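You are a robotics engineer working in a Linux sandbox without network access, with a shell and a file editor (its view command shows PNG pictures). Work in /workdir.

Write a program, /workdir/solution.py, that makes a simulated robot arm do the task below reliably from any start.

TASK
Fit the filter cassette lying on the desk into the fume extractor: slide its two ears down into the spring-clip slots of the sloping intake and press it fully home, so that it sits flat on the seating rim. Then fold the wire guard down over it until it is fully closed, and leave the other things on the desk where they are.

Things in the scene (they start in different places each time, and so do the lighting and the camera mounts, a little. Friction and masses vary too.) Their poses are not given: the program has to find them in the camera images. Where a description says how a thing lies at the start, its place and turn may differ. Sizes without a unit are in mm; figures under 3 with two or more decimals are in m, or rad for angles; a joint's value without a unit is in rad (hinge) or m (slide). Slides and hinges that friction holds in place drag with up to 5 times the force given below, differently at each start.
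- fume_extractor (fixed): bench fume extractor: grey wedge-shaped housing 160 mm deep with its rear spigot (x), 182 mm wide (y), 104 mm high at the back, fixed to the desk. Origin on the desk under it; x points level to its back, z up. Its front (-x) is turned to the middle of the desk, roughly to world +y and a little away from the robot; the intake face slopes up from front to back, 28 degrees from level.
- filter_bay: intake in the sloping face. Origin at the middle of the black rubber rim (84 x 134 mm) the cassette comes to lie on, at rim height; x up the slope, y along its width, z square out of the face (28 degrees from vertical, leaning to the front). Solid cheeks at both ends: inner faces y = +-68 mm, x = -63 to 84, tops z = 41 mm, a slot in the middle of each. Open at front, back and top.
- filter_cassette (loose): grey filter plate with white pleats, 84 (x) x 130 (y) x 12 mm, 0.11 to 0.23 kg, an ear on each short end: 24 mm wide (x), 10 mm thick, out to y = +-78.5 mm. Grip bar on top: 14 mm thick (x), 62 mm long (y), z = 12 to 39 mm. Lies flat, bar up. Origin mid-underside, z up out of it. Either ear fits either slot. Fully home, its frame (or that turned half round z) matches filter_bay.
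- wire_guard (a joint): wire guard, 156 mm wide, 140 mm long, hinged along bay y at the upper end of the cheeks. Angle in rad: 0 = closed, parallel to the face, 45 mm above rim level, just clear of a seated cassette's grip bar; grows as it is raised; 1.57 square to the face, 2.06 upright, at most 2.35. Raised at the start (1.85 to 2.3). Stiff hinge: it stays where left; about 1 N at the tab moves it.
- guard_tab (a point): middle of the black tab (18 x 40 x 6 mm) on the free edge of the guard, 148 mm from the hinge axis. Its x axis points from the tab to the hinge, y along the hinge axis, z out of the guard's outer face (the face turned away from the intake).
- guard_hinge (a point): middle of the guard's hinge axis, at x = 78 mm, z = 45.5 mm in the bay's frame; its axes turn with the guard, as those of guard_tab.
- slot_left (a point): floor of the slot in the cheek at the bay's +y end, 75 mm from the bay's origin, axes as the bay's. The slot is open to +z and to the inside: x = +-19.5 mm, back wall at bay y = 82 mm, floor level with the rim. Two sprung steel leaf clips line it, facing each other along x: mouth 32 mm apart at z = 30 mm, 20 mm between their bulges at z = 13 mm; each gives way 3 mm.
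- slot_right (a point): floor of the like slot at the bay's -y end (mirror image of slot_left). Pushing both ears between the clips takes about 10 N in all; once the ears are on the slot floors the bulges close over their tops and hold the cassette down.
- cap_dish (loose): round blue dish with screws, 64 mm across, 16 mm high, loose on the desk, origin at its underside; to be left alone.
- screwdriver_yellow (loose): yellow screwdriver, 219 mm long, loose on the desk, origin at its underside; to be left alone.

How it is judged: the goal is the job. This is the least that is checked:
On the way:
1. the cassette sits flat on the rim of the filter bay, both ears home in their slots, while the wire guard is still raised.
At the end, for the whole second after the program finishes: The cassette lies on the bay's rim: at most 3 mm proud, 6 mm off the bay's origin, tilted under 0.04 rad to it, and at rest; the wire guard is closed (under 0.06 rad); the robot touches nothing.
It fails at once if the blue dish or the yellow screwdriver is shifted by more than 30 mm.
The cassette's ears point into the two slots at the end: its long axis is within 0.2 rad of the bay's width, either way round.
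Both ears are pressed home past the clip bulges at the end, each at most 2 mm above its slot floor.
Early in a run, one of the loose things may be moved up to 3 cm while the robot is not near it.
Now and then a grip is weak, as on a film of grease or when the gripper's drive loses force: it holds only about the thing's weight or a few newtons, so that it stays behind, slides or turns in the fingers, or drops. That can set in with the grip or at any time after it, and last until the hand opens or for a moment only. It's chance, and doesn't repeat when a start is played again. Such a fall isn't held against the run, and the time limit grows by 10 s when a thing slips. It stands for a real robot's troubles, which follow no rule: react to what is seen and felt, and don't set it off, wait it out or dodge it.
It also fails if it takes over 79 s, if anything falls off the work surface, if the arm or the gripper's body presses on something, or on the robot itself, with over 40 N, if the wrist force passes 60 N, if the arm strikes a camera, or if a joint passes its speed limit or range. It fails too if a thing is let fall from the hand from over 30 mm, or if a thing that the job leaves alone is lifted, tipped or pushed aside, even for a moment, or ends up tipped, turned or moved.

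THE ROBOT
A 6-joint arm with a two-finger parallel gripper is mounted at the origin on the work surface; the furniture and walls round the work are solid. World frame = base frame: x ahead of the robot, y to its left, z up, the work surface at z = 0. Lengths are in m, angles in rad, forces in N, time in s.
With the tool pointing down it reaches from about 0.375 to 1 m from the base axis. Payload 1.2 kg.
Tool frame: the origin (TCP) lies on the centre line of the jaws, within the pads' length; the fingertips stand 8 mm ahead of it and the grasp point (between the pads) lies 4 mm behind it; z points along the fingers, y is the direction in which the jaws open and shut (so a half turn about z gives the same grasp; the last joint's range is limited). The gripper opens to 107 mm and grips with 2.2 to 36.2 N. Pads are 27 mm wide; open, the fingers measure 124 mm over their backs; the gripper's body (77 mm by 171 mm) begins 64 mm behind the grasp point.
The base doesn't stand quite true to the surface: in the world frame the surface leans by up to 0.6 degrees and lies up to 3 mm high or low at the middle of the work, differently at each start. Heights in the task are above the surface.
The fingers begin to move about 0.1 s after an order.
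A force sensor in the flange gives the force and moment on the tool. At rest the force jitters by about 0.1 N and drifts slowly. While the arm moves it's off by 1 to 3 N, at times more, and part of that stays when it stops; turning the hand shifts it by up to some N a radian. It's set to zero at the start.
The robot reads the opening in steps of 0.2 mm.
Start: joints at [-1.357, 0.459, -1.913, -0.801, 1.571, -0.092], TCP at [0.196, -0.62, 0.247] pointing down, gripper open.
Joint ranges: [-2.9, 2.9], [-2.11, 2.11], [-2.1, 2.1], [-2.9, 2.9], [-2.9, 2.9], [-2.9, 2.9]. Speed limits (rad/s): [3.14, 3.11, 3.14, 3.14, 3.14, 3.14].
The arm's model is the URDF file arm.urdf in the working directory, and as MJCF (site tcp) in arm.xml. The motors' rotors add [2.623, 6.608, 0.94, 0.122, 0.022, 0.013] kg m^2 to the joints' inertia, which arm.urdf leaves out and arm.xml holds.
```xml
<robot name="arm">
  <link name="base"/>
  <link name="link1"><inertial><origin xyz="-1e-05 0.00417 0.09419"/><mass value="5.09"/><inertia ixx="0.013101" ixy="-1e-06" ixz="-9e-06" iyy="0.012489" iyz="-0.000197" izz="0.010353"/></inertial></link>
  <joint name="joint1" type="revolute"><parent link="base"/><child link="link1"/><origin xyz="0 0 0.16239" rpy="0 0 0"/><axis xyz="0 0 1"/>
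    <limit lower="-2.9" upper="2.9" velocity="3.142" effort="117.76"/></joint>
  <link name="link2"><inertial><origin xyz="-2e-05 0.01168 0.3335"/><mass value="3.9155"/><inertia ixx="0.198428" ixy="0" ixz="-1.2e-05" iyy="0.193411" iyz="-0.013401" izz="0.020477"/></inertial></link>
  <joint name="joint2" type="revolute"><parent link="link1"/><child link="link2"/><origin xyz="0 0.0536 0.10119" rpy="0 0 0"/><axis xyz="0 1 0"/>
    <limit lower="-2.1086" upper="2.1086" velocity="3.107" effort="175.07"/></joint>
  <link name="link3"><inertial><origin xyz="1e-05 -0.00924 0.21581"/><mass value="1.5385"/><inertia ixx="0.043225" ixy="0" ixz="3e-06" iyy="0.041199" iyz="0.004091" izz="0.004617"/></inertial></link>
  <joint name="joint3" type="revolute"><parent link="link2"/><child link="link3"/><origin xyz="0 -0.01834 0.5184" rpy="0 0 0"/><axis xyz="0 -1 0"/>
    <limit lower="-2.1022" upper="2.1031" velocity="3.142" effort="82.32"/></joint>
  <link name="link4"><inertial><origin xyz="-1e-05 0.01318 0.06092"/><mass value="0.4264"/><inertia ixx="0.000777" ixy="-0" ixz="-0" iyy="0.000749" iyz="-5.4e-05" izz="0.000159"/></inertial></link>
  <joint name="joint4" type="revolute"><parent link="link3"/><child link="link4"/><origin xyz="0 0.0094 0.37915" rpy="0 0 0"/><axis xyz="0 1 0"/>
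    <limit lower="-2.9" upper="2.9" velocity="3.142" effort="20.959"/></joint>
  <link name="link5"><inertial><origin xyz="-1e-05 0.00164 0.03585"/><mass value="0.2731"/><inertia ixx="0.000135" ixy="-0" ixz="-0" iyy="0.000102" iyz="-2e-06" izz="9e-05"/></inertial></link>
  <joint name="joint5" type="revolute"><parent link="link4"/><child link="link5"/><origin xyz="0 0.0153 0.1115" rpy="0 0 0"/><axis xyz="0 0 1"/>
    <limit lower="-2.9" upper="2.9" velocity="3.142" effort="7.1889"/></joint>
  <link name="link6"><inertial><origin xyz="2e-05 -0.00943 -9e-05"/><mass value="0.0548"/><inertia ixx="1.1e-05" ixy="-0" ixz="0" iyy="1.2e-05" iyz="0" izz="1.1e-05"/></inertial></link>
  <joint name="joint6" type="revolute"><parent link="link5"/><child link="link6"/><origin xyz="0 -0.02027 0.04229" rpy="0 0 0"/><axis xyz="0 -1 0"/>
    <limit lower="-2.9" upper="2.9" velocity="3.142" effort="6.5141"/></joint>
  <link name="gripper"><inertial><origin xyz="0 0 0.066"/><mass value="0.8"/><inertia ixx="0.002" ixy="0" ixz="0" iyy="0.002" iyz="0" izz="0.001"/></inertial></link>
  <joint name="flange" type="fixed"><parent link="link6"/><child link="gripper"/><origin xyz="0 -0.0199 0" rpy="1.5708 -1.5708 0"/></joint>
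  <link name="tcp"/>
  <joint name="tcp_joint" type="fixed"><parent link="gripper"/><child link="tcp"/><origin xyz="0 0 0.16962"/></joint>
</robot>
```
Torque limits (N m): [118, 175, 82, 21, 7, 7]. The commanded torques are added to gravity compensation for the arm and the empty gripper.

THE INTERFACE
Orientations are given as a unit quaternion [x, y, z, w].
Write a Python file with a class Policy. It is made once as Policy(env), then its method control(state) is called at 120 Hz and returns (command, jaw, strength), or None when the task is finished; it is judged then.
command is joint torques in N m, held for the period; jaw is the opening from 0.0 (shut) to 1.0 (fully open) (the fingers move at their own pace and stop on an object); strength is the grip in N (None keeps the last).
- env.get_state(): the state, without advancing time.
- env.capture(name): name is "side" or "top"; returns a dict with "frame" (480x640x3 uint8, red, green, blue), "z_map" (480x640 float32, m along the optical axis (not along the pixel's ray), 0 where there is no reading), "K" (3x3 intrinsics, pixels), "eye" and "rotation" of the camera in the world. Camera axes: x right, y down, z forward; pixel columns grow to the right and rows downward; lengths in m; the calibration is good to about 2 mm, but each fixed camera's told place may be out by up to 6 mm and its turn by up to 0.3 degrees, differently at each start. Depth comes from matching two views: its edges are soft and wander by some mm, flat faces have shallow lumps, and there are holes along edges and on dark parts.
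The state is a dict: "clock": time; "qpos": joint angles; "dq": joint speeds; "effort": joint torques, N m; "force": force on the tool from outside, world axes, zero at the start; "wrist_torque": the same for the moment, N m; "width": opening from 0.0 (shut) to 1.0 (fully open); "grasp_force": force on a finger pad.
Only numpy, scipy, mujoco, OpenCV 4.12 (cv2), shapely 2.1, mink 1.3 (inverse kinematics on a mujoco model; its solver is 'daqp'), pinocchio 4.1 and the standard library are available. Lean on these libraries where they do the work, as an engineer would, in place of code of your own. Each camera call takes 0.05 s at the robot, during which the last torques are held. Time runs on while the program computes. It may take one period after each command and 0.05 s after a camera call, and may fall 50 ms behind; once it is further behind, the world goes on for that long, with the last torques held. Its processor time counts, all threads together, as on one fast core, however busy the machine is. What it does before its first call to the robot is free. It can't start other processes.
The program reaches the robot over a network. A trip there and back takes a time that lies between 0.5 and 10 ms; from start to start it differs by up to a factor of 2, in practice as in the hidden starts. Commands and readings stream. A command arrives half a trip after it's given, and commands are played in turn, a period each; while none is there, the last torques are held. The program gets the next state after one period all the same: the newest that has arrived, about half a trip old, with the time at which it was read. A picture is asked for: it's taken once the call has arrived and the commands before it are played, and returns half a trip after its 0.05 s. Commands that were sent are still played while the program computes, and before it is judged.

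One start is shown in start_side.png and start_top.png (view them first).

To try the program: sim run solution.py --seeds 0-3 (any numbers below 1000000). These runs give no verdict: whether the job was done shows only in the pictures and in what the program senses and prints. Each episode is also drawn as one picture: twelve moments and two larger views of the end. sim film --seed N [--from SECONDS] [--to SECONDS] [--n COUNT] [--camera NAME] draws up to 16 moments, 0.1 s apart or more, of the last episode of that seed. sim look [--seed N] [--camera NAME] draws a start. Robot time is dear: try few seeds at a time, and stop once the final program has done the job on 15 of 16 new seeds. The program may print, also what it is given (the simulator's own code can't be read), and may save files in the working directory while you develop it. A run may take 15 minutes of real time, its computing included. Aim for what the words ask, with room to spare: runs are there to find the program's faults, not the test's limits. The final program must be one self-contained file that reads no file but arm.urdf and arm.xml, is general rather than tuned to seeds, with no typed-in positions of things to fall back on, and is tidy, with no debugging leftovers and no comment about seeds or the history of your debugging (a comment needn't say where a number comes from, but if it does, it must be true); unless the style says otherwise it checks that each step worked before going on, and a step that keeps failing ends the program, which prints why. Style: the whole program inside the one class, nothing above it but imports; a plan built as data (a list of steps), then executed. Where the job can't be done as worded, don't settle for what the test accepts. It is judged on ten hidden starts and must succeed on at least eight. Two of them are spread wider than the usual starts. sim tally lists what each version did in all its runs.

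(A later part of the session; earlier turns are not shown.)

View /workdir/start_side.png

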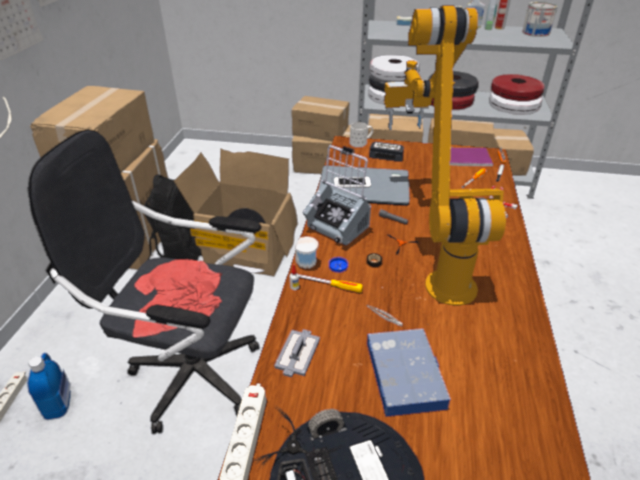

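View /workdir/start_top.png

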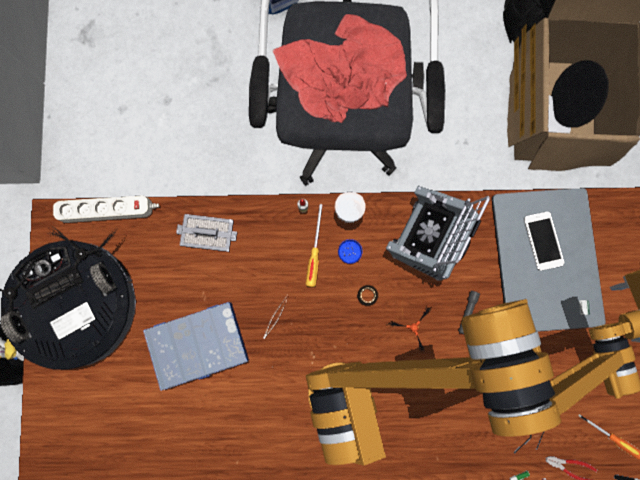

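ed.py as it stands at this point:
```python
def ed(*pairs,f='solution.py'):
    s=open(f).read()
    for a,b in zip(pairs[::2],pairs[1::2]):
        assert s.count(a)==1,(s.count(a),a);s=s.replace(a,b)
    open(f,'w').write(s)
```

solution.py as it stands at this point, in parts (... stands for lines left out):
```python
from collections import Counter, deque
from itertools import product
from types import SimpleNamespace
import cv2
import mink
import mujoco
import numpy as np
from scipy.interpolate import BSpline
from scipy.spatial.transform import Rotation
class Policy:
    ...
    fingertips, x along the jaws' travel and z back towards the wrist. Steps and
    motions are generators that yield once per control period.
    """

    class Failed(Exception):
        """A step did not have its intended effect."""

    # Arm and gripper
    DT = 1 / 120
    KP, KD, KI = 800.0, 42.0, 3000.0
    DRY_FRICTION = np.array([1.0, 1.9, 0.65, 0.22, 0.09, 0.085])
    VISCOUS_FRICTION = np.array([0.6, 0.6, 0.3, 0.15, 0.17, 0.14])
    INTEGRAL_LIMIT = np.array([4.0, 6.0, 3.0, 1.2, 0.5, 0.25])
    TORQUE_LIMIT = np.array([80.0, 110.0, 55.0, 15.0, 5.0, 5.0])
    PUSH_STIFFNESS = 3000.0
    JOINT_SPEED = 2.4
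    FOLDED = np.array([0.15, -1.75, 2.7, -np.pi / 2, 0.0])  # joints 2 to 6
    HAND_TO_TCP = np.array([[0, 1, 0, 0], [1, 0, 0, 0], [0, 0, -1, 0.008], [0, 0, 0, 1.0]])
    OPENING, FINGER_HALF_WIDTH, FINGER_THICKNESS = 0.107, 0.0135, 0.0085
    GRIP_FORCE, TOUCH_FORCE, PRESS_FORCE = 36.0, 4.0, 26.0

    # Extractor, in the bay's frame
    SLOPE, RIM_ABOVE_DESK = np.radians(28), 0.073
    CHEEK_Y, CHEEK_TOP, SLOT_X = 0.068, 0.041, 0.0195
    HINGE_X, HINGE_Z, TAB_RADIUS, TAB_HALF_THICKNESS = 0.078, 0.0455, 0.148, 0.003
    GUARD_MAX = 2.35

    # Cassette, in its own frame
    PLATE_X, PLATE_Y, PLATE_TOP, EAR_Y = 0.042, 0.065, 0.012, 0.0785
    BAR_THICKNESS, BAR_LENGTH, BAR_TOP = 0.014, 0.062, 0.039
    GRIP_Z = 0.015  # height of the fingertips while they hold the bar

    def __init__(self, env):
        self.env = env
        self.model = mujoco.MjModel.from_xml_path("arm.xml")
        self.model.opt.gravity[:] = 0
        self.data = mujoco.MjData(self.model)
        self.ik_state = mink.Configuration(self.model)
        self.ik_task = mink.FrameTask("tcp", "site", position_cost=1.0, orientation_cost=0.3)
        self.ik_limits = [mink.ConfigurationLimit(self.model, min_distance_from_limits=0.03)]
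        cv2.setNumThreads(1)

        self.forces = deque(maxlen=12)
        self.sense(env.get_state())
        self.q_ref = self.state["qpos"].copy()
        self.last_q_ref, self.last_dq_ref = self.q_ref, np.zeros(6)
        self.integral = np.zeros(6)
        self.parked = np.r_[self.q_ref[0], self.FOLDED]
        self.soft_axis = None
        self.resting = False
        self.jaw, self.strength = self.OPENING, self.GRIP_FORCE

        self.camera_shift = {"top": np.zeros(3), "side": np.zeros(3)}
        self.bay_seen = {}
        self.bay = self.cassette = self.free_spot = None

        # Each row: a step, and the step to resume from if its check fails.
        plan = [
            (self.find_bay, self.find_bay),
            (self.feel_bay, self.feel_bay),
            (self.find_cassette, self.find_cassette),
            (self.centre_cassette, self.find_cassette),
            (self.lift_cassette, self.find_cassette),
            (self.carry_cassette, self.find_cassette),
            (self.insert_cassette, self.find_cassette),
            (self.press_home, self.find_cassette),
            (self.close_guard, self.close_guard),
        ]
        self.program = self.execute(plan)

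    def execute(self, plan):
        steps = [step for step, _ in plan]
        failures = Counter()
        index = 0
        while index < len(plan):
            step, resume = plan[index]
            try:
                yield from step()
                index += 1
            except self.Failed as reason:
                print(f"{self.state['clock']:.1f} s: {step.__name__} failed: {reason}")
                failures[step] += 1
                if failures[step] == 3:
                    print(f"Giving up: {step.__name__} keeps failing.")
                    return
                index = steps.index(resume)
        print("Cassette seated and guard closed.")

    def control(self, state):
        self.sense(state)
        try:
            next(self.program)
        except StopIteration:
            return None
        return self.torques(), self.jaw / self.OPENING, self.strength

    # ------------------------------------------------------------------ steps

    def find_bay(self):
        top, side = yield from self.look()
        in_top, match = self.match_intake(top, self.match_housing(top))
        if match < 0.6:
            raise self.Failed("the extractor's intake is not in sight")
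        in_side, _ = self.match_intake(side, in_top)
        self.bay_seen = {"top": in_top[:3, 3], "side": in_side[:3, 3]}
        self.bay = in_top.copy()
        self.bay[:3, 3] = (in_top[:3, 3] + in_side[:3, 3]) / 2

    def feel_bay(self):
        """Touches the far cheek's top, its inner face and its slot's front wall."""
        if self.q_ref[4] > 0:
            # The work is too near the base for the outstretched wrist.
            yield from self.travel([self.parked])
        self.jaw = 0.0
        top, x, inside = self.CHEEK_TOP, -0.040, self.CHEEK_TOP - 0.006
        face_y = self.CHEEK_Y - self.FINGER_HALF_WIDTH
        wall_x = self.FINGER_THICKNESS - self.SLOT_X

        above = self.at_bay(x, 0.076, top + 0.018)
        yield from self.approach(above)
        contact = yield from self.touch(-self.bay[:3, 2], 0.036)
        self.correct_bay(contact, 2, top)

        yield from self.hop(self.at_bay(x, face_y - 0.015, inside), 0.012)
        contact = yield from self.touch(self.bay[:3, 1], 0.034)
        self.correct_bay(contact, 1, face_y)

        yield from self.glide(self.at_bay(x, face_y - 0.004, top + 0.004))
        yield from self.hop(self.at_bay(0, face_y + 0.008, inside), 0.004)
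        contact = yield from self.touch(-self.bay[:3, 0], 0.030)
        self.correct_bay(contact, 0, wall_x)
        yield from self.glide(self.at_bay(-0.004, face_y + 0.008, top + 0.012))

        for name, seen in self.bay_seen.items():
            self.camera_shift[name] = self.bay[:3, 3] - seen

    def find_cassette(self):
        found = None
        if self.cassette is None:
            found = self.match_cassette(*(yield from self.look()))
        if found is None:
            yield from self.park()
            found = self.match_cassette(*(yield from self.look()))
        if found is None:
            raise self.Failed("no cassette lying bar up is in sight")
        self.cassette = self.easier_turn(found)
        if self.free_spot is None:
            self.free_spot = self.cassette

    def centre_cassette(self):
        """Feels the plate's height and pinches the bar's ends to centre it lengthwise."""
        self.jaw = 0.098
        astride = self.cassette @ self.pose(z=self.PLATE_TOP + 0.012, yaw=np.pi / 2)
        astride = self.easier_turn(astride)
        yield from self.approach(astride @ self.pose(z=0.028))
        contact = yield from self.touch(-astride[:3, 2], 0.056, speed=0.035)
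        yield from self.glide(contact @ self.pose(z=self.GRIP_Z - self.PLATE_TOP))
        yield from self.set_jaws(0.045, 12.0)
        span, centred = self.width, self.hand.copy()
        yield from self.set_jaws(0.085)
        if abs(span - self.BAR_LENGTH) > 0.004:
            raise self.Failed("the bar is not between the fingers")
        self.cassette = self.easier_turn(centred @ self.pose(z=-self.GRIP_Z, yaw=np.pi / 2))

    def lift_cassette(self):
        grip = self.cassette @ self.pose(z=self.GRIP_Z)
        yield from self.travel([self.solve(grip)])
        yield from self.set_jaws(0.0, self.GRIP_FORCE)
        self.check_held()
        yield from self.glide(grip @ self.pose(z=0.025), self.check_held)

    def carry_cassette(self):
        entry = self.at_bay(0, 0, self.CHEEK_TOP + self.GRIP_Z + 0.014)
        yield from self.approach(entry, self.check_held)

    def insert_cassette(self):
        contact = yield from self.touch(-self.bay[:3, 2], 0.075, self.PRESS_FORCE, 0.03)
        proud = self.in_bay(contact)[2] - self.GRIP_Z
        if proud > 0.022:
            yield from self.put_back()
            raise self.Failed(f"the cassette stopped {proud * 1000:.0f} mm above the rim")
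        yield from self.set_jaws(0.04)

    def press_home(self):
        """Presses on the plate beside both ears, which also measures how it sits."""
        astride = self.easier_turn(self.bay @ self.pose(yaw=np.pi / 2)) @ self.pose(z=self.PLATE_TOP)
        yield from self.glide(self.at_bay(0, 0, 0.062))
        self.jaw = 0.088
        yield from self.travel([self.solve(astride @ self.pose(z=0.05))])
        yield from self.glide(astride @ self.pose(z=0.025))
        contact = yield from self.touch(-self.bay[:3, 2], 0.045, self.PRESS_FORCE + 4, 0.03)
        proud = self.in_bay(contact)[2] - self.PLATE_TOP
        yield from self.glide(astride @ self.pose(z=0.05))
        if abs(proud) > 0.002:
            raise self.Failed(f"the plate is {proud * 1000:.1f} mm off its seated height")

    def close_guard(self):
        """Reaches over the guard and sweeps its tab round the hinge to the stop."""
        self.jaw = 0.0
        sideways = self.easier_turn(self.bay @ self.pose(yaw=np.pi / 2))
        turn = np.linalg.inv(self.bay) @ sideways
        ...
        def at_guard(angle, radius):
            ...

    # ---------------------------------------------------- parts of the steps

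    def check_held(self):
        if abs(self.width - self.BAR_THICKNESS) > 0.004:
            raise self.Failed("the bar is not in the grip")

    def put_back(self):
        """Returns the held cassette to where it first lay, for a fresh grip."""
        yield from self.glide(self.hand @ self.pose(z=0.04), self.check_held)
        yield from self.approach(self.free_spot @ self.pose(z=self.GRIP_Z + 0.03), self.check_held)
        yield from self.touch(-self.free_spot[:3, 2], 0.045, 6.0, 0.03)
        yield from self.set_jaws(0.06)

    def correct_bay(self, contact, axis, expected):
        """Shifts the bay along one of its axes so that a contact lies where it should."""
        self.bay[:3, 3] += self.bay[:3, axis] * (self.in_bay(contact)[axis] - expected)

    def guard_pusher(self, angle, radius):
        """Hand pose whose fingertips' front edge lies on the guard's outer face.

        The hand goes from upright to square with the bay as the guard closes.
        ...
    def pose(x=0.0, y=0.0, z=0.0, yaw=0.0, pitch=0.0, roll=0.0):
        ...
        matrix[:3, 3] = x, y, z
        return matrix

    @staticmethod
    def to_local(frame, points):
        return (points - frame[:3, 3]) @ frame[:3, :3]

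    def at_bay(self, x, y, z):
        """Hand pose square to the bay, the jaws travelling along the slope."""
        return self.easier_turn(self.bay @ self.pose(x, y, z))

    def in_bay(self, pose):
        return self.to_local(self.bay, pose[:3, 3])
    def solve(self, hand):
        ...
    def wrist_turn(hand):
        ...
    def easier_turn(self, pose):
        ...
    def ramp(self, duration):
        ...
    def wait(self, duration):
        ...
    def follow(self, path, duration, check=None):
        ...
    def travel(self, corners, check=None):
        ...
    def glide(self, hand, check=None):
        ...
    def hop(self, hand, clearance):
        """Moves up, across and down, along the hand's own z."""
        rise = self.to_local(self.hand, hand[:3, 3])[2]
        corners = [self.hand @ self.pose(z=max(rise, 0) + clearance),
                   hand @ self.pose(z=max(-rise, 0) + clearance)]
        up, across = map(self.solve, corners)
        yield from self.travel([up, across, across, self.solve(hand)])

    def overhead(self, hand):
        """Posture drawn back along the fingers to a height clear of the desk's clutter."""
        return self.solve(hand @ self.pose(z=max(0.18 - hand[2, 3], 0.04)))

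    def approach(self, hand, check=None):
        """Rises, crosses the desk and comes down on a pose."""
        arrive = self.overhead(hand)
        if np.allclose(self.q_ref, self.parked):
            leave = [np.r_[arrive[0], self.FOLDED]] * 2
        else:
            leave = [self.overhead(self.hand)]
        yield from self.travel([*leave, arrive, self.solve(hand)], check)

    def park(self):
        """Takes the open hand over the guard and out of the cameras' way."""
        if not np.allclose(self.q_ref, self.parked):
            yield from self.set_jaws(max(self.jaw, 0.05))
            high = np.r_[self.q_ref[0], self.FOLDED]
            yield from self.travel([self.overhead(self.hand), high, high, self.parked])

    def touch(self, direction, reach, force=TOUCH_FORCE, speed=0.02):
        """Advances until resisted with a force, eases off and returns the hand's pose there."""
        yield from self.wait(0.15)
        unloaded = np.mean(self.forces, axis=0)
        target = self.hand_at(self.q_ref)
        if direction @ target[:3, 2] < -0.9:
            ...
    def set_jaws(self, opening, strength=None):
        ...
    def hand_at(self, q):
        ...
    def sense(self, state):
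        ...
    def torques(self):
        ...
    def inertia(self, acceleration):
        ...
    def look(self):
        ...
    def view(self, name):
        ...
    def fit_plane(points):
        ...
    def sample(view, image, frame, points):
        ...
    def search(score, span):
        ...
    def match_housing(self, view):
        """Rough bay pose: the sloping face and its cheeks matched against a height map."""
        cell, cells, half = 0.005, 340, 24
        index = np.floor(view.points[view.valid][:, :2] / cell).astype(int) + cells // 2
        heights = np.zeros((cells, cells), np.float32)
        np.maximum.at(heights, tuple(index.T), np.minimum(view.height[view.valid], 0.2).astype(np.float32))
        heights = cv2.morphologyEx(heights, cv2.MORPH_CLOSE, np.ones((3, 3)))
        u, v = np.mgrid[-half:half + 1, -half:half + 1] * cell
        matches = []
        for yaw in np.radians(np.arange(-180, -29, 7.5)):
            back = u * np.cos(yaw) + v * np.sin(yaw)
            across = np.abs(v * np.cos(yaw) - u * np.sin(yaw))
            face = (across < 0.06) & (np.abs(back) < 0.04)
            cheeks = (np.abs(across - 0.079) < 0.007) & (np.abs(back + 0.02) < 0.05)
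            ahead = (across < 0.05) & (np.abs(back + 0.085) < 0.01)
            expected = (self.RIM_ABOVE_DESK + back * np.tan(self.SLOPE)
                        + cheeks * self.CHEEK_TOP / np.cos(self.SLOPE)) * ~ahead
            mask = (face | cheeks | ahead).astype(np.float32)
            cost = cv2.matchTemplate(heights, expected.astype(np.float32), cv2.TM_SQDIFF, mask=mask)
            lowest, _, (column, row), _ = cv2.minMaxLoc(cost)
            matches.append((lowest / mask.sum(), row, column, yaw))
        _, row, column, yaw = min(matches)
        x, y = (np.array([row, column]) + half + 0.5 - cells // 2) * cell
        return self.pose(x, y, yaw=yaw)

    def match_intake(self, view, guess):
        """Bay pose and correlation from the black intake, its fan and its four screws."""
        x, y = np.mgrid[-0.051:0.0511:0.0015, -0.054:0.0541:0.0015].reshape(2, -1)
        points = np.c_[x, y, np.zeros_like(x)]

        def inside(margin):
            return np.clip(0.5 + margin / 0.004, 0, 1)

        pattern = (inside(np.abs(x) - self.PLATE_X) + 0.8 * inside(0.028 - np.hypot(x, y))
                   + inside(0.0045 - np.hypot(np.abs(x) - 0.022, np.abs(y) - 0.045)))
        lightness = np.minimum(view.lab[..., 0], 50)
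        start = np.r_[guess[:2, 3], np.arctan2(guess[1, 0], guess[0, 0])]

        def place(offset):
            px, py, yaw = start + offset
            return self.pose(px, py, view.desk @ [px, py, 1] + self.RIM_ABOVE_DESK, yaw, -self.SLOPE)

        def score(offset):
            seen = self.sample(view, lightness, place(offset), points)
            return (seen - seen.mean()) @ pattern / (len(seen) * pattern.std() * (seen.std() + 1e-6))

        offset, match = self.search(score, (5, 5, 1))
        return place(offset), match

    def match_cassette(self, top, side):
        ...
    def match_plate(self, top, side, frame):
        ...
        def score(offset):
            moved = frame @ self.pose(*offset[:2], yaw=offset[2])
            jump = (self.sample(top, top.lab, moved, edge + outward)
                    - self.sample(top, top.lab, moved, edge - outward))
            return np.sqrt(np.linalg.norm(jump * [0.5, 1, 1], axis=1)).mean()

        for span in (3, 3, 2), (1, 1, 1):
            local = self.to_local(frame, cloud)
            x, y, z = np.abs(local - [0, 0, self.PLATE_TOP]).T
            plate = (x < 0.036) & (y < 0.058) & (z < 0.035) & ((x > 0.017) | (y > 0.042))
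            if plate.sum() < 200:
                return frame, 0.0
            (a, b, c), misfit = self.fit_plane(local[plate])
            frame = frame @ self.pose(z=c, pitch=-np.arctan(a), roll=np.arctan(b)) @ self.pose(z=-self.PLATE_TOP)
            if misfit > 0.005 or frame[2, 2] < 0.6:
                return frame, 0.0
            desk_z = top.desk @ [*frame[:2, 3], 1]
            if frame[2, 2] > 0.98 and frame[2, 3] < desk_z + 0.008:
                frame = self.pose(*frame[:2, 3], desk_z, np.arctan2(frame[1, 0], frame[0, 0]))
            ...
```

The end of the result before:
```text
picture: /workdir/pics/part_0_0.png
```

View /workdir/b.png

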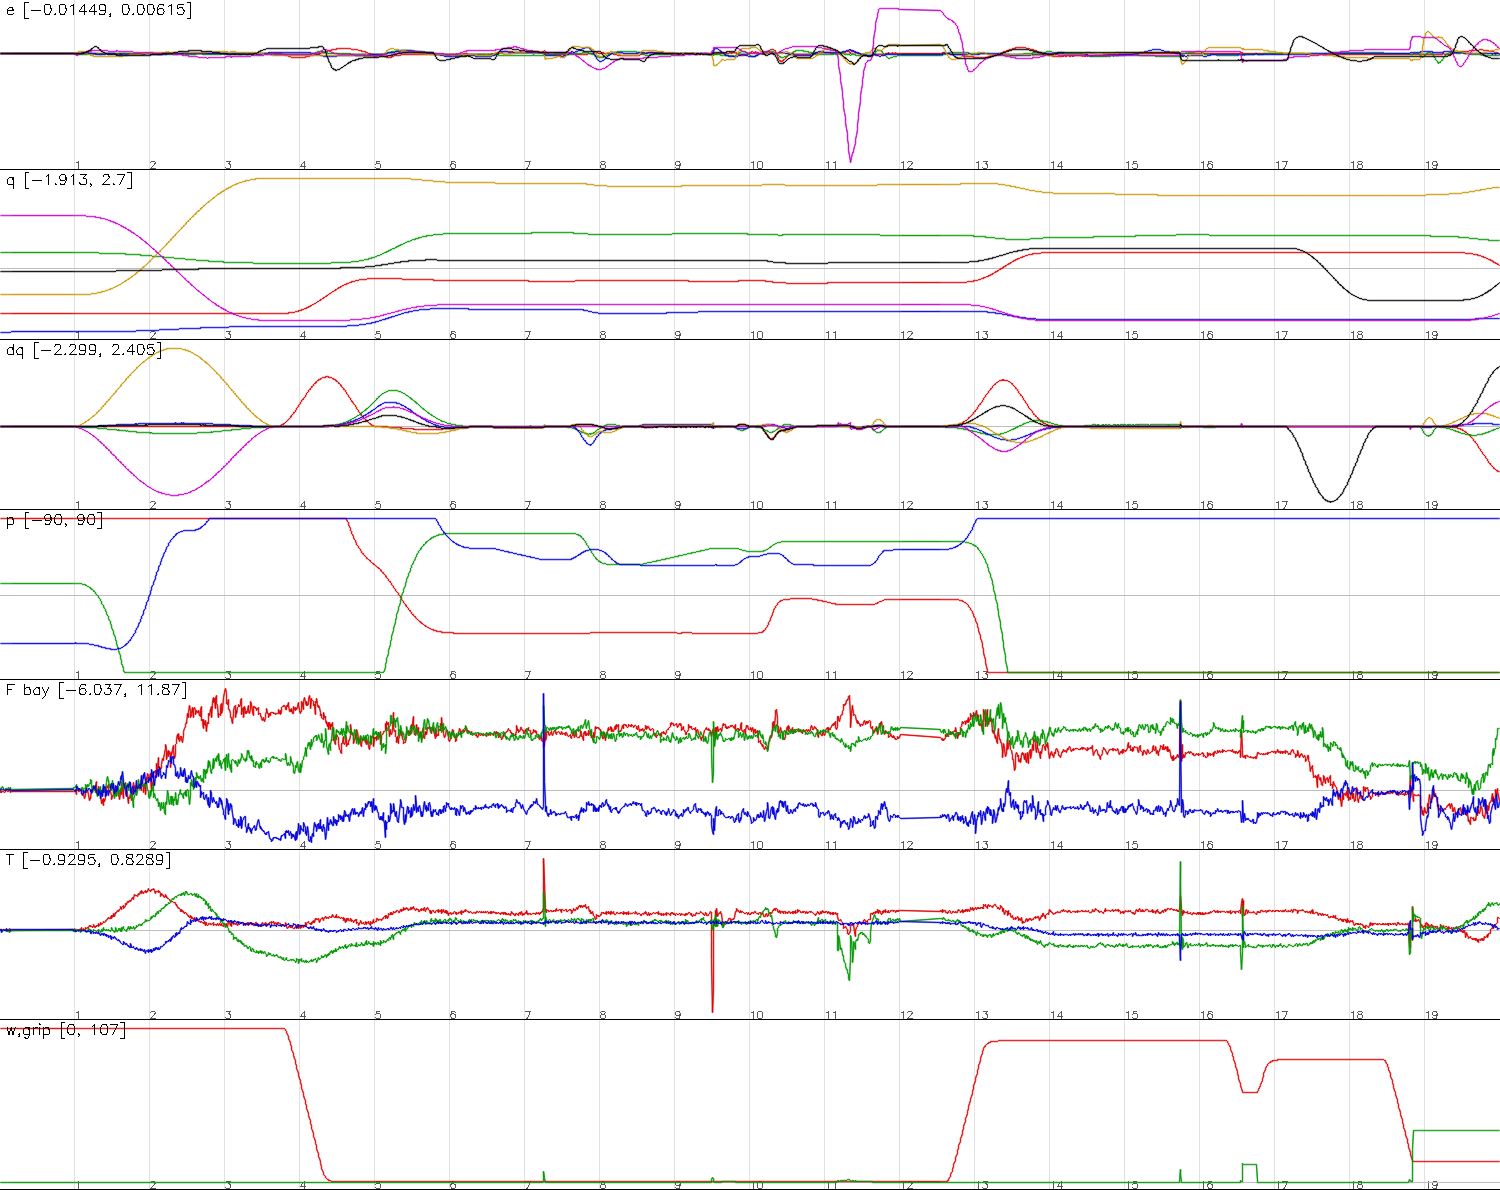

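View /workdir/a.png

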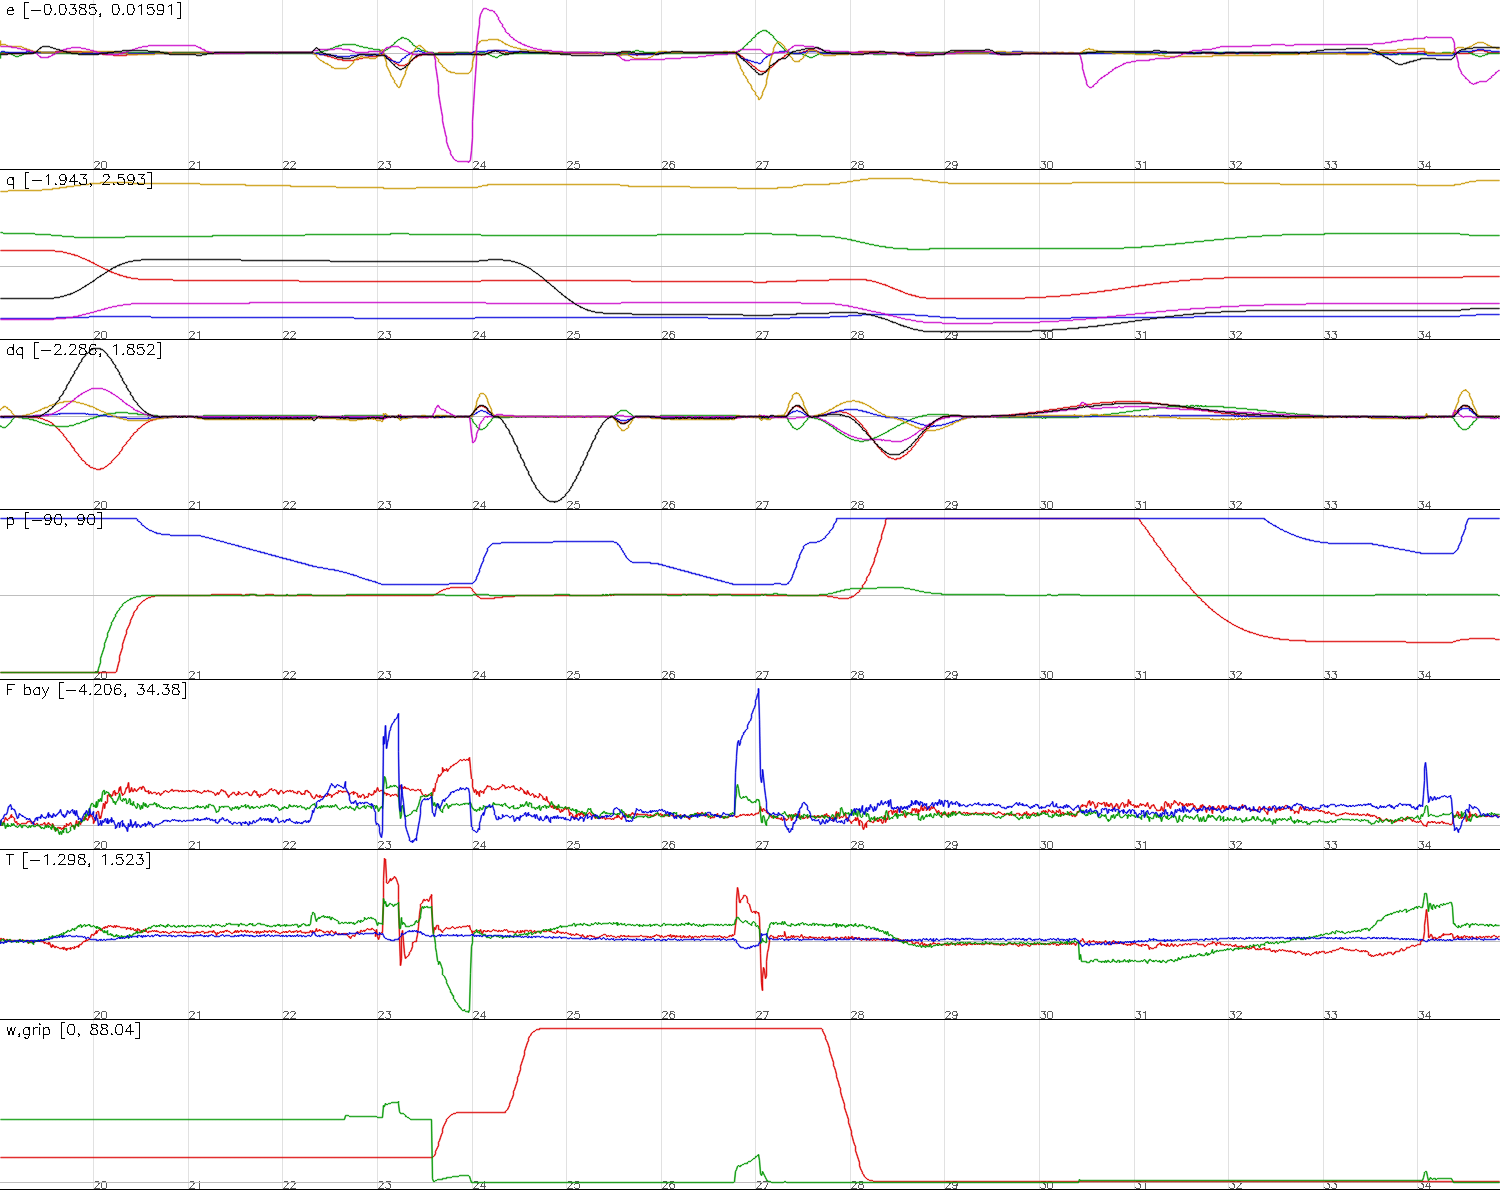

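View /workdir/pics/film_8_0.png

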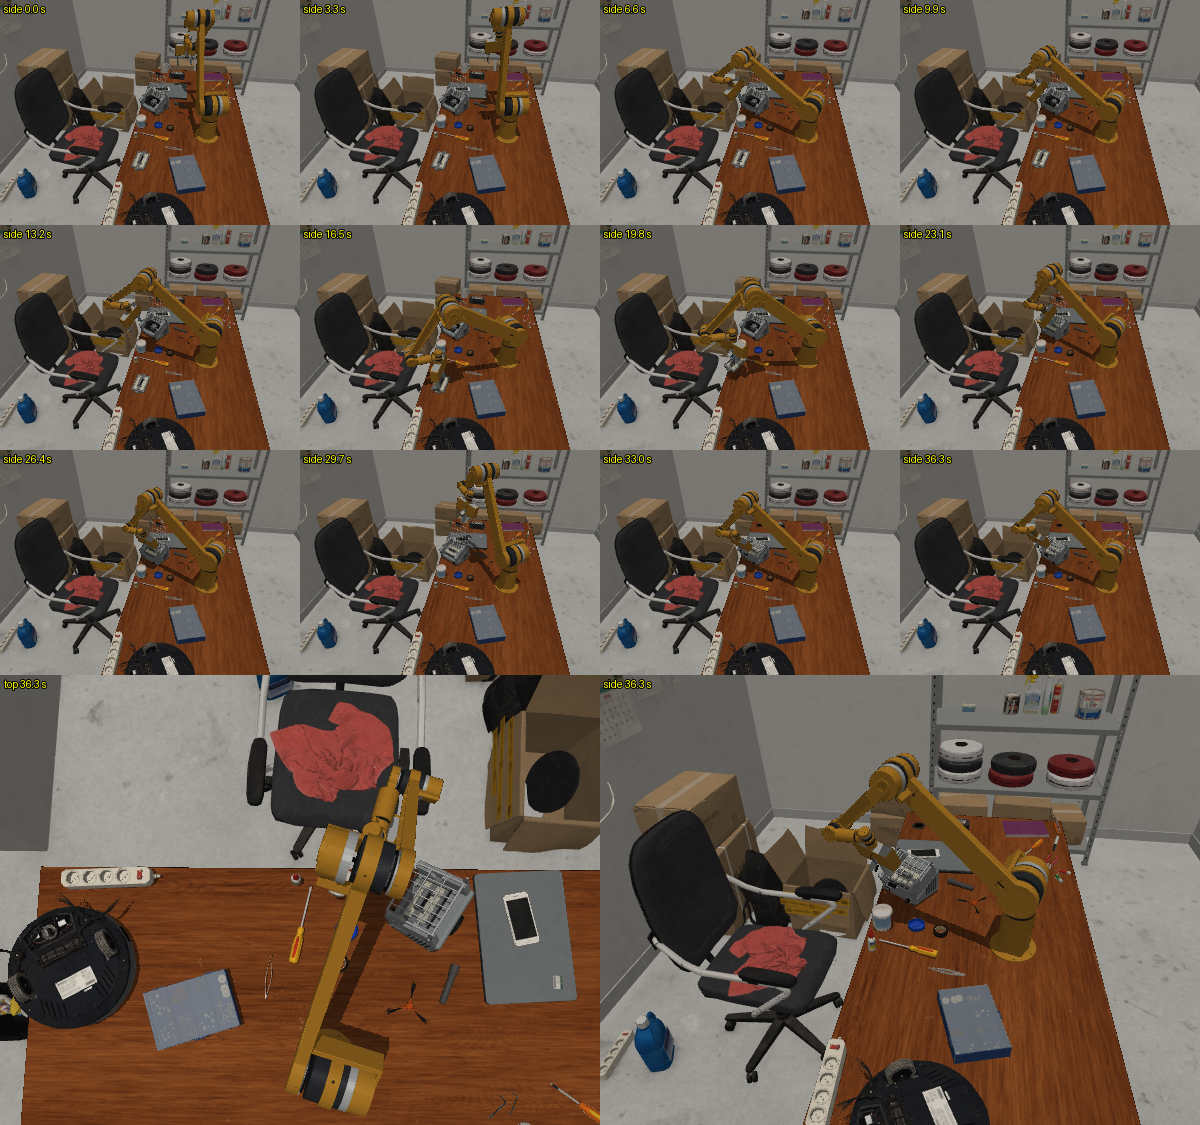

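```bash
cd /workdir; cat > geo.py <<'E'

B2=Policy
class Policy(B2):
    def feel_bay(s):
        yield from B2.feel_bay(s)
        X,Y,Z=s.bay[:3,:3].T
        s.marks.append('|')
        for y in(.0625,-.0625):
            yield from s.hop(s.at_bay(0,y,.035),.012)
            for d in(-1,1):
                yield from s.touch(d*X,.03,6);yield from s.glide(s.at_bay(0,y,.035))
        yield from s.hop(s.at_bay(-.04,-.045,.035),.025)
        yield from s.touch(-Y,.03,6)
        yield from s.glide(s.at_bay(-.04,-.05,.05));yield from s.glide(s.at_bay(-.04,-.076,.05))
        yield from s.touch(-Z,.03,6);yield from s.glide(s.at_bay(-.04,-.076,.05))
E
cat solution.py wrap.py geo.py > dev.py; sim run dev.py --seeds 3-5
```

```text
seed 3: ran (47.92 s, 0.93 s of it while the program computed)
  peaks (forces smoothed over 0.04 s; joint_speed as a share of its limit): {'wrist_N': 29.03, 'joint_speed': 0.77}
  printed:
    Cassette seated and guard closed.
    find_b@0.0 feel_b@0.2 [-40.  76.  43.] [-40.   54.3  35. ] [-14.9  62.5  35. ] | [-11.   62.5  35. ] [10.4 62.5 35. ] [-11.  -62.5  35. ] [ 10.5 -62.5  35. ] [-40.  -54.8  35. ] [-40.  -76.   39.4] find_c@23.8 centre@23.9 C[-0.  -0.   9.3] lift_c@28.8 carry_@30.8 insert@32.5 [ 0.  -0.  13.8] press_@35.4 [ 0.  -0.  11.2] close_@39.1 [-53.8   0.   47.4] end 46.5 data/r20546.pkl {'top': array([0.9, 7.7, 1. ]), 'side': array([ 1.2,  0.9, -1. ])}
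seed 4: ran (46.88 s, 0.78 s of it while the program computed)
  peaks (forces smoothed over 0.04 s; joint_speed as a share of its limit): {'wrist_N': 28.72, 'joint_speed': 0.77}
  printed:
    Cassette seated and guard closed.
    find_b@0.0 feel_b@0.2 [-40.   76.   49.5] [-40.   58.1  35. ] [-9.  62.5 35. ] | [-11.   62.5  35. ] [10.3 62.5 35. ] [-10.5 -62.5  35. ] [ 10.9 -62.5  35. ] [-40.  -54.8  35. ] [-40.  -76.   41.4] find_c@23.3 centre@23.4 C[0.  0.  8.4] lift_c@28.2 carry_@30.2 insert@31.7 [ 0.  -0.  15.4] press_@34.6 [ 0.  -0.  12.2] close_@38.2 [-53.8  -0.   48.2] end 45.5 data/r22978.pkl {'top': array([9.7, 0.4, 6.8]), 'side': array([-1.3, -0.3, 10. ])}
seed 5: ran (47.9 s, 0.82 s of it while the program computed)
  peaks (forces smoothed over 0.04 s; joint_speed as a share of its limit): {'wrist_N': 29.75, 'joint_speed': 0.77}
  printed:
    Cassette seated and guard closed.
    find_b@0.0 feel_b@0.2 [-40.   76.   46.6] [-40.   56.3  35. ] [-7.8 62.5 35. ] | [-11.   62.5  35. ] [10.4 62.5 35. ] [-11.3 -62.5  35. ] [ 10.  -62.5  35. ] [-40.  -54.8  35. ] [-40.  -76.   41.8] find_c@23.5 centre@23.6 C[-0.   0.   8.4] lift_c@28.7 carry_@30.8 insert@32.5 [ 0.  -0.  15.1] press_@35.5 [-0.  -0.  11.9] close_@39.2 [-53.8   0.   48.7] end 46.5 data/r19578.pkl {'top': array([3.5, 1.6, 7.2]), 'side': array([-0.5, -3.3,  5.7])}
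seed 3 drawn, picture: /workdir/pics/film_11_3.png
seed 4 drawn, picture: /workdir/pics/film_11_4.png
seed 5 drawn, picture: /workdir/pics/film_11_5.png
3 run
```

```bash
cd /workdir; python - <<'E'
from ed import ed
import re
s=open('solution.py').read()
def meth(name,new):
    global s
    m=re.search(r'    def %s\(.*?(?=\n\n    (def |@|# --))'%name,s,re.S);assert m,name
    s=s[:m.start()]+new.strip('\n')+s[m.end():]
a=s.index("        # Each row: a step");b=s.index("        self.program =")
s=s[:a]+'''        # Each row: the step, where to resume if its check fails, and when to skip it.
        plan = [
            (self.find_bay, self.find_bay, None),
            (self.feel_bay, self.feel_bay, None),
            (self.find_cassette, self.find_cassette, None),
            (self.centre_cassette, self.find_cassette, self.ears_in_slots),
            (self.grip_cassette, self.grip_cassette, self.ears_in_slots),
            (self.carry_cassette, self.find_cassette, self.ears_in_slots),
            (self.insert_cassette, self.find_cassette, self.ears_in_slots),
            (self.press_home, self.find_cassette, None),
            (self.close_guard, self.close_guard, None),
        ]
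'''+s[b:]
meth('execute','''
    def execute(self, plan):
        steps = [row[0] for row in plan]
        failures = Counter()
        index = 0
        while index < len(plan):
            step, resume, needless = plan[index]
            try:
                if not (needless and needless()):
                    yield from step()
                index += 1
            except self.Failed as reason:
                print(f"{self.state['clock']:.1f} s: {step.__name__} failed: {reason}")
                failures[step] += 1
                if failures[step] == self.ATTEMPTS:
                    print(f"Giving up: {step.__name__} keeps failing.")
                    return
                index = steps.index(resume)
        print("Cassette seated and guard closed.")
''')
meth('find_bay','''
    def find_bay(self):
        top, side = yield from self.look()
        in_top, match = self.match_intake(top, self.match_housing(top))
        if match < 0.6:
            raise self.Failed("the extractor's intake is not in sight")
        in_side, _ = self.match_intake(side, in_top)
        self.bay_seen = {"top": self.bay_on(top.desk, *in_top), "side": self.bay_on(side.desk, *in_side)}
        self.bay_guess = self.bay_on((top.desk + side.desk) / 2, *(in_top + in_side)[:2] / 2, in_top[2])
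''')
meth('feel_bay','''
    def feel_bay(self):
        """Touches the far cheek's top, its inner face and its slot's front wall."""
        if self.q_ref[4] > 0:
            # The work is too near the base for the outstretched wrist.
            yield from self.travel([self.parked])
        self.jaw, self.bay = 0.0, self.bay_guess.copy()
        x, top, inside = -0.040, self.CHEEK_TOP, self.CHEEK_TOP - 0.006
        face_y = self.CHEEK_Y - self.FINGER_HALF_WIDTH
        slot_y = face_y + 0.008

        yield from self.approach(self.at_bay(x, self.EAR_Y, top + 0.018))
        contact = yield from self.touch(-self.bay[:3, 2], 0.036)
        self.correct_bay(contact, 2, top)

        yield from self.glide(contact @ self.pose(z=0.004))
        yield from self.dip_into_bay([(x, face_y - gap) for gap in (0.014, 0.024)], inside)
        contact = yield from self.touch(self.bay[:3, 1], 0.034)
        self.correct_bay(contact, 1, face_y)

        yield from self.glide(self.at_bay(x, face_y - 0.004, top + 0.004))
        yield from self.dip_into_bay([(offset, slot_y) for offset in (0, -0.012, 0.012)], inside)
        contact = yield from self.touch(-self.bay[:3, 0], 0.032)
        self.correct_bay(contact, 0, self.FINGER_THICKNESS - self.SLOT_X)
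        yield from self.glide(self.at_bay(-0.004, slot_y, top + 0.012))

        for name, seen in self.bay_seen.items():
            self.camera_shift[name] = self.bay[:3, 3] - seen[:3, 3]
''')
meth('centre_cassette','''
    def centre_cassette(self):
        """Feels the plate's height and pinches the bar's ends to centre it lengthwise."""
        self.jaw = 0.0
        astride = self.easier_turn(self.cassette @ self.pose(yaw=np.pi / 2))
        yield from self.approach(astride @ self.pose(z=self.BAR_TOP + 0.014))
        yield from self.set_jaws(0.1)
        contact = yield from self.touch(-astride[:3, 2], 0.065, speed=0.03)
        too_high = self.to_local(astride, contact[:3, 3])[2] > self.BAR_TOP - 0.008
        yield from self.glide(contact @ self.pose(z=self.GRIP_Z - self.PLATE_TOP))
        if too_high:
            raise self.Failed("the fingers stopped short of the plate")
        yield from self.set_jaws(0.045, 15.0)
        yield from self.wait(0.2)
        span, centred = self.width, self.hand
        yield from self.set_jaws(0.09)
        if abs(span - self.BAR_LENGTH) > 0.004:
            raise self.Failed("the bar's ends are not between the fingers")
        self.cassette = self.easier_turn(centred @ self.pose(z=-self.GRIP_Z, yaw=np.pi / 2))
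''')
meth('lift_cassette','''
    def grip_cassette(self):
        yield from self.glide(self.cassette @ self.pose(z=self.GRIP_Z))
        yield from self.set_jaws(0.0, self.GRIP_FORCE)
        squeeze = self.state["grasp_force"]
        if self.holds_bar() and squeeze < self.GRIP_FORCE / 2:
            yield from self.set_jaws(0.05)
            raise self.Failed(f"the grip is only {squeeze:.1f} N")
''')
meth('carry_cassette','''
    def carry_cassette(self):
        self.check_held()
        yield from self.glide(self.cassette @ self.pose(z=self.GRIP_Z + 0.028), self.LOADED_PACE)
        yield from self.wait(0.15)
        self.check_held()
        yield from self.approach(self.at_bay(0, 0, self.GRIP_Z + self.ENTRY_Z), self.LOADED_PACE)
        self.check_held()
''')
meth('insert_cassette','''
    def insert_cassette(self):
        """Lowers the ears lightly into the clips' mouths, then pushes them through."""
        down = -self.bay[:3, 2]
        blocked = yield from self.advance(down, self.ENTRY_Z - self.CLIP_MOUTH_Z, 9.0, 0.03)
        self.check_held()
        if blocked is not None:
            yield from self.put_back()
            raise self.Failed("the ears did not enter the slots")
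        yield from self.touch(down, self.CLIP_MOUTH_Z + 0.02, self.PRESS_FORCE, 0.025)
        yield from self.let_go()
''')
meth('press_home','''
    def press_home(self):
        """Presses on the plate beside both ears, which also measures how it sits."""
        astride = self.easier_turn(self.bay @ self.pose(yaw=np.pi / 2))
        above = astride @ self.pose(z=0.07)
        self.jaw = 0.088
        yield from self.approach(above)
        contact = yield from self.touch(-self.bay[:3, 2], 0.08, self.PRESS_FORCE, 0.03)
        proud = self.in_bay(contact)[2] - self.PLATE_TOP
        yield from self.glide(above)
        if not -0.003 < proud < 0.0015:
            raise self.Failed(f"the plate is {proud * 1000:.1f} mm off its seated height")
''')
meth('check_held','''
    def ears_in_slots(self):
        x, y, z = np.abs(self.in_bay(self.cassette))
        ear_x, _, ear_z = np.abs(self.EAR_Y * self.cassette[:3, 1] @ self.bay[:3, :3])
        return x + ear_x < 0.01 and y < 0.006 and z + ear_z < self.CLIP_MOUTH_Z

    def holds_bar(self):
        return abs(self.width - self.BAR_THICKNESS) < 0.003

    def check_held(self):
        if not self.holds_bar():
            raise self.Failed("the bar is not in the grip")

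    def let_go(self):
        """Opens and draws back together, so that the fingertips don't scrape the plate."""
        self.jaw = self.BAR_THICKNESS + 0.006
        yield from self.wait(0.1)
        yield from self.glide(self.hand_at(self.q_ref) @ self.pose(z=0.005))
        yield from self.set_jaws(0.045)
        yield from self.glide(self.hand_at(self.q_ref) @ self.pose(z=0.04))

    def dip_into_bay(self, places, depth):
        """Lowers the fingertips past the cheek tops at the first (x, y) that has room."""
        start = self.CHEEK_TOP + 0.005
        for x, y in places:
            yield from self.glide(self.at_bay(x, y, start))
            if (yield from self.advance(-self.bay[:3, 2], start - depth)) is None:
                return
            yield from self.glide(self.at_bay(x, y, start))
        raise self.Failed("the cheek is not where it was seen")
''')
meth('put_back','''
    def put_back(self):
        """Returns the held cassette to where it first lay, for a fresh grip."""
        yield from self.glide(self.hand @ self.pose(z=0.03), self.LOADED_PACE)
        self.check_held()
        yield from self.approach(self.free_spot @ self.pose(z=self.GRIP_Z + 0.04), self.LOADED_PACE)
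        self.check_held()
        yield from self.advance(-self.free_spot[:3, 2], 0.045, 9.0, 0.03)
        yield from self.let_go()
''')
meth('follow','''
    def follow(self, path, duration):
        for u in self.ramp(duration):
            self.q_ref = self.solve(path(u))
            yield
''')
meth('travel','''
    def travel(self, corners, pace=1.0):
        """Joint-space spline that rounds off the given postures and ends on the last."""
        points = np.array([self.q_ref, *corners])
        degree = min(3, len(corners))
        knots = np.r_[[0] * degree, np.linspace(0, 1, len(points) - degree + 1), [1] * degree]
        spline = BSpline(knots, points, degree)
        speed = np.diff(spline(self.ramp(1.0)), axis=0) / self.DT
        acceleration = np.diff(speed, axis=0) / self.DT
        duration = max(0.3, np.abs(speed).max() / self.JOINT_SPEED,
                       np.sqrt((np.abs(acceleration) / self.JOINT_ACCELERATION).max()))
        for posture in spline(self.ramp(duration / pace)):
            self.q_ref = posture
            yield
''')
meth('glide','''
    def glide(self, hand, pace=1.0):
        """A short, nearly straight move."""
        yield from self.travel([self.solve(hand)], pace)
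''')
meth('hop','XX');s=s.replace('XX\n\n','')
meth('overhead','''
    def overhead(self, hand):
        """The pose drawn back along the fingers to a height clear of the desk's clutter."""
        return hand @ self.pose(z=max(self.TRAVEL_HEIGHT - hand[2, 3], 0.025))
''')
meth('approach','''
    def approach(self, hand, pace=1.0):
        """Rises, crosses the desk and comes down on a pose."""
        start, end = self.overhead(self.hand), self.overhead(hand)
        arrive = self.solve(end)
        if np.allclose(self.q_ref, self.parked):
            corners = [np.r_[arrive[0], self.FOLDED]] * 2
        else:
            leave = self.solve(start)
            halfway = self.hand_at((leave + arrive) / 2)
            # The chord stays over the desk, where a swing of the base would pass its edge.
            halfway[:3, 3] = (start[:3, 3] + end[:3, 3]) / 2
            halfway[:2, 3] *= max(1, self.MIN_REACH / np.linalg.norm(halfway[:2, 3]))
            corners = [leave, self.solve(halfway)]
        yield from self.travel([*corners, arrive, self.solve(hand)], pace)
''')
meth('park','''
    def park(self):
        """Takes the open hand over the guard and out of the cameras' way."""
        if not np.allclose(self.q_ref, self.parked):
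            yield from self.set_jaws(max(self.jaw, 0.045))
            high = np.r_[self.q_ref[0], self.FOLDED]
            yield from self.travel([self.solve(self.overhead(self.hand)), high, high, self.parked])
''')
meth('touch','''
    def advance(self, direction, reach, force=TOUCH_FORCE, speed=0.02):
        """Moves in a line until resisted with a force, and eases off.

        Returns the hand's pose at the contact, or None if the whole way was free.
        """
        yield from self.wait(0.15)
        unloaded = np.mean(self.forces, axis=0)
        target = self.hand_at(self.q_ref)
        if direction @ target[:3, 2] < -0.9:
            self.soft_axis = direction
        try:
            rate, acceleration = 0.0, 0.2
            while reach > 0:
                if (unloaded - np.mean(list(self.forces)[-2:], axis=0)) @ direction > force:
                    target[:3, 3] += direction * ((self.hand[:3, 3] - target[:3, 3]) @ direction)
                    yield from self.glide(target)
                    return target
                rate = min(speed, rate + acceleration * self.DT, np.sqrt(2 * acceleration * reach))
                reach -= rate * self.DT
                target[:3, 3] += direction * rate * self.DT
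                self.q_ref = self.solve(target)
                yield
            return None
        finally:
            self.soft_axis = None

    def touch(self, direction, reach, force=TOUCH_FORCE, speed=0.02):
        contact = yield from self.advance(direction, reach, force, speed)
        if contact is None:
            raise self.Failed("felt nothing where a surface should be")
        return contact
''')
open('solution.py','w').write(s)
ed("    JOINT_SPEED = 2.4\n","""    JOINT_SPEED, JOINT_ACCELERATION = 2.4, np.array([3.5, 3.5, 4.0, 7.0, 7.0, 12.0])
    LOADED_PACE, TRAVEL_HEIGHT, MIN_REACH = 0.7, 0.17, 0.38
""","0.0135, 0.0085","0.0135, 0.0088","36.0, 4.0, 26.0","36.0, 5.5, 28.0","np.radians(28), 0.073","np.radians(28), 0.077",
"    GUARD_MAX = 2.35\n","    GUARD_MAX = 2.35\n    CLIP_MOUTH_Z, ENTRY_Z = 0.030, 0.070\n",
"    # Arm and gripper\n","    ATTEMPTS = 3\n\n    # Arm and gripper\n",
"self.bay = self.cassette =","self.bay_guess = self.bay = self.cassette =",
"    def at_bay(",'''    def on_desk(self, desk, x, y, yaw):
        """Frame lying in a desk plane z = a x + b y + c."""
        return self.pose(x, y, desk @ [x, y, 1], pitch=-desk[0], roll=desk[1]) @ self.pose(yaw=yaw)

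    def bay_on(self, desk, x, y, yaw):
        return self.on_desk(desk, x, y, yaw) @ self.pose(z=self.RIM_ABOVE_DESK, pitch=-self.SLOPE)

    def at_bay(''',
"return self.pose(x, y, yaw=yaw)","return np.array([x, y, yaw])","Rough bay pose:","Rough (x, y, yaw) of the bay:","the sloping face and its cheeks matched against a height map","its face and cheeks matched against a height map",
"Bay pose and correlation from the black intake, its fan and its four screws.","The bay's (x, y, yaw) and correlation, from the black intake, its fan and four screws.",
"""        start = np.r_[guess[:2, 3], np.arctan2(guess[1, 0], guess[0, 0])]

        def place(offset):
            px, py, yaw = start + offset
            return self.pose(px, py, view.desk @ [px, py, 1] + self.RIM_ABOVE_DESK, yaw, -self.SLOPE)
""","","lightness, place(offset), points","lightness, self.bay_on(view.desk, *guess + offset), points","return place(offset), match","return guess + offset, match",
"self.pose(*frame[:2, 3], desk_z, np.arctan2(frame[1, 0], frame[0, 0]))","self.on_desk(top.desk, *frame[:2, 3], np.arctan2(frame[1, 0], frame[0, 0]))",
'''lengthwise."""
        self.jaw = 0.0
''','''lengthwise."""
''')
E
cat solution.py wrap.py > dev.py; sim run dev.py --seeds 6-11
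```

```text
seed 6: ran (43.81 s, 0.81 s of it while the program computed)
  peaks (forces smoothed over 0.04 s; joint_speed as a share of its limit): {'wrist_N': 27.06, 'joint_speed': 0.77}
  printed:
    Cassette seated and guard closed.
    find_b@0.0 feel_b@0.2 [-40.   78.5  36.4] [-40.  58.  35.] [-8.9 62.5 35. ] find_c@13.9 centre@14.1 C[ 0.   0.  13.7] grip_c@20.4 carry_@22.3 insert@25.5 [ 0.  -0.  15.1] press_@30.2 [ 0.   0.  12.3] close_@35.1 [-53.8  -0.   48.5] end 42.4 data/r21406.pkl {'top': array([ 0.9,  3.4, -3.5]), 'side': array([  2.9, -13. ,  -2.8])}
seed 7: ran (43.69 s, 0.79 s of it while the program computed)
  peaks (forces smoothed over 0.04 s; joint_speed as a share of its limit): {'wrist_N': 26.19, 'joint_speed': 0.77}
  printed:
    Cassette seated and guard closed.
    find_b@0.0 feel_b@0.2 [-40.   78.5  34.4] [-40.   58.4  35. ] [-5.1 62.5 35. ] find_c@13.9 centre@14.1 C[-0.  -0.  12.2] grip_c@20.5 carry_@22.4 insert@25.4 [ 0.   0.  14.9] press_@30.1 [ 0. -0. 12.] close_@34.9 [-53.8   0.   48.2] end 42.3 data/r21327.pkl {'top': array([-0.8,  1.5,  1.1]), 'side': array([  0.6, -19.2,  -7.6])}
seed 8: ran (44.59 s, 0.83 s of it while the program computed)
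  peaks (forces smoothed over 0.04 s; joint_speed as a share of its limit): {'wrist_N': 26.13, 'joint_speed': 0.77}
  printed:
    Cassette seated and guard closed.
    find_b@0.0 feel_b@0.2 [-40.   78.5  39.6] [-40.   58.2  35. ] [-15.8  62.5  35. ] find_c@14.1 centre@14.3 C[-0.   0.  11.4] grip_c@20.8 carry_@22.7 insert@26.0 [-0.  -0.  11.7] press_@30.9 [-0.  -0.  11.7] close_@35.8 [-53.8   0.   48. ] end 43.1 data/r19959.pkl {'top': array([ 3.3,  3.7, -2.9]), 'side': array([ 5.2,  2.9, -4.4])}
seed 9: ran (43.11 s, 0.97 s of it while the program computed)
  peaks (forces smoothed over 0.04 s; joint_speed as a share of its limit): {'wrist_N': 26.44, 'joint_speed': 0.77}
  printed:
    0.2 s: find_bay failed: the extractor's intake is not in sight
    Cassette seated and guard closed.
    find_b@0.0 find_b@0.2 feel_b@1.0 [-40.   78.5  42.3] [-40.   51.7  35. ] [-1.5 62.5 35. ] find_c@13.7 centre@13.9 C[ 0.  -0.  12.2] grip_c@20.1 carry_@22.0 insert@24.9 [-0. -0. 18.] press_@29.5 [ 0.  -0.  11.8] close_@34.3 [-53.8  -0.   47.9] end 41.7 data/r20323.pkl {'top': array([-5. ,  0.3,  0.2]), 'side': array([ -2.9, -14.2,  10.7])}
seed 10: ran (43.03 s, 0.74 s of it while the program computed)
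  peaks (forces smoothed over 0.04 s; joint_speed as a share of its limit): {'wrist_N': 25.61, 'joint_speed': 0.77}
  printed:
    Cassette seated and guard closed.
    find_b@0.0 feel_b@0.2 [-40.   78.5  41.1] [-40.   59.6  35. ] [-4.7 62.5 35. ] find_c@13.5 centre@13.7 C[ 0.  -0.   9.9] grip_c@20.0 carry_@21.9 insert@24.7 [-0.   0.  14.9] press_@29.5 [-0.   0.  11.9] close_@34.3 [-53.8  -0.   48. ] end 41.6 data/r21841.pkl {'top': array([ 3.7, -2.3, -1. ]), 'side': array([  0.2, -11.9,   6.5])}
seed 11: ran (43.74 s, 0.84 s of it while the program computed)
  peaks (forces smoothed over 0.04 s; joint_speed as a share of its limit): {'wrist_N': 26.79, 'joint_speed': 0.77}
  printed:
    Cassette seated and guard closed.
    find_b@0.0 feel_b@0.2 [-40.   78.5  37.8] [-40.   57.2  35. ] [-11.   62.5  35. ] find_c@14.0 centre@14.1 C[-0.   0.  12.2] grip_c@20.5 carry_@22.4 insert@25.4 [ 0.  -0.  14.8] press_@30.1 [ 0.  -0.  11.9] close_@35.0 [-53.8   0.   48.2] end 42.3 data/r19065.pkl {'top': array([12.2,  1.3, -4.5]), 'side': array([-9. , -6.4, -1.6])}
seed 6 drawn, picture: /workdir/pics/film_17_6.png
seed 7 drawn, picture: /workdir/pics/film_17_7.png
seed 8 drawn, picture: /workdir/pics/film_17_8.png
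seed 9 drawn, picture: /workdir/pics/film_17_9.png
seed 10 drawn, picture: /workdir/pics/film_17_10.png
seed 11 drawn, picture: /workdir/pics/film_17_11.png
6 run
```

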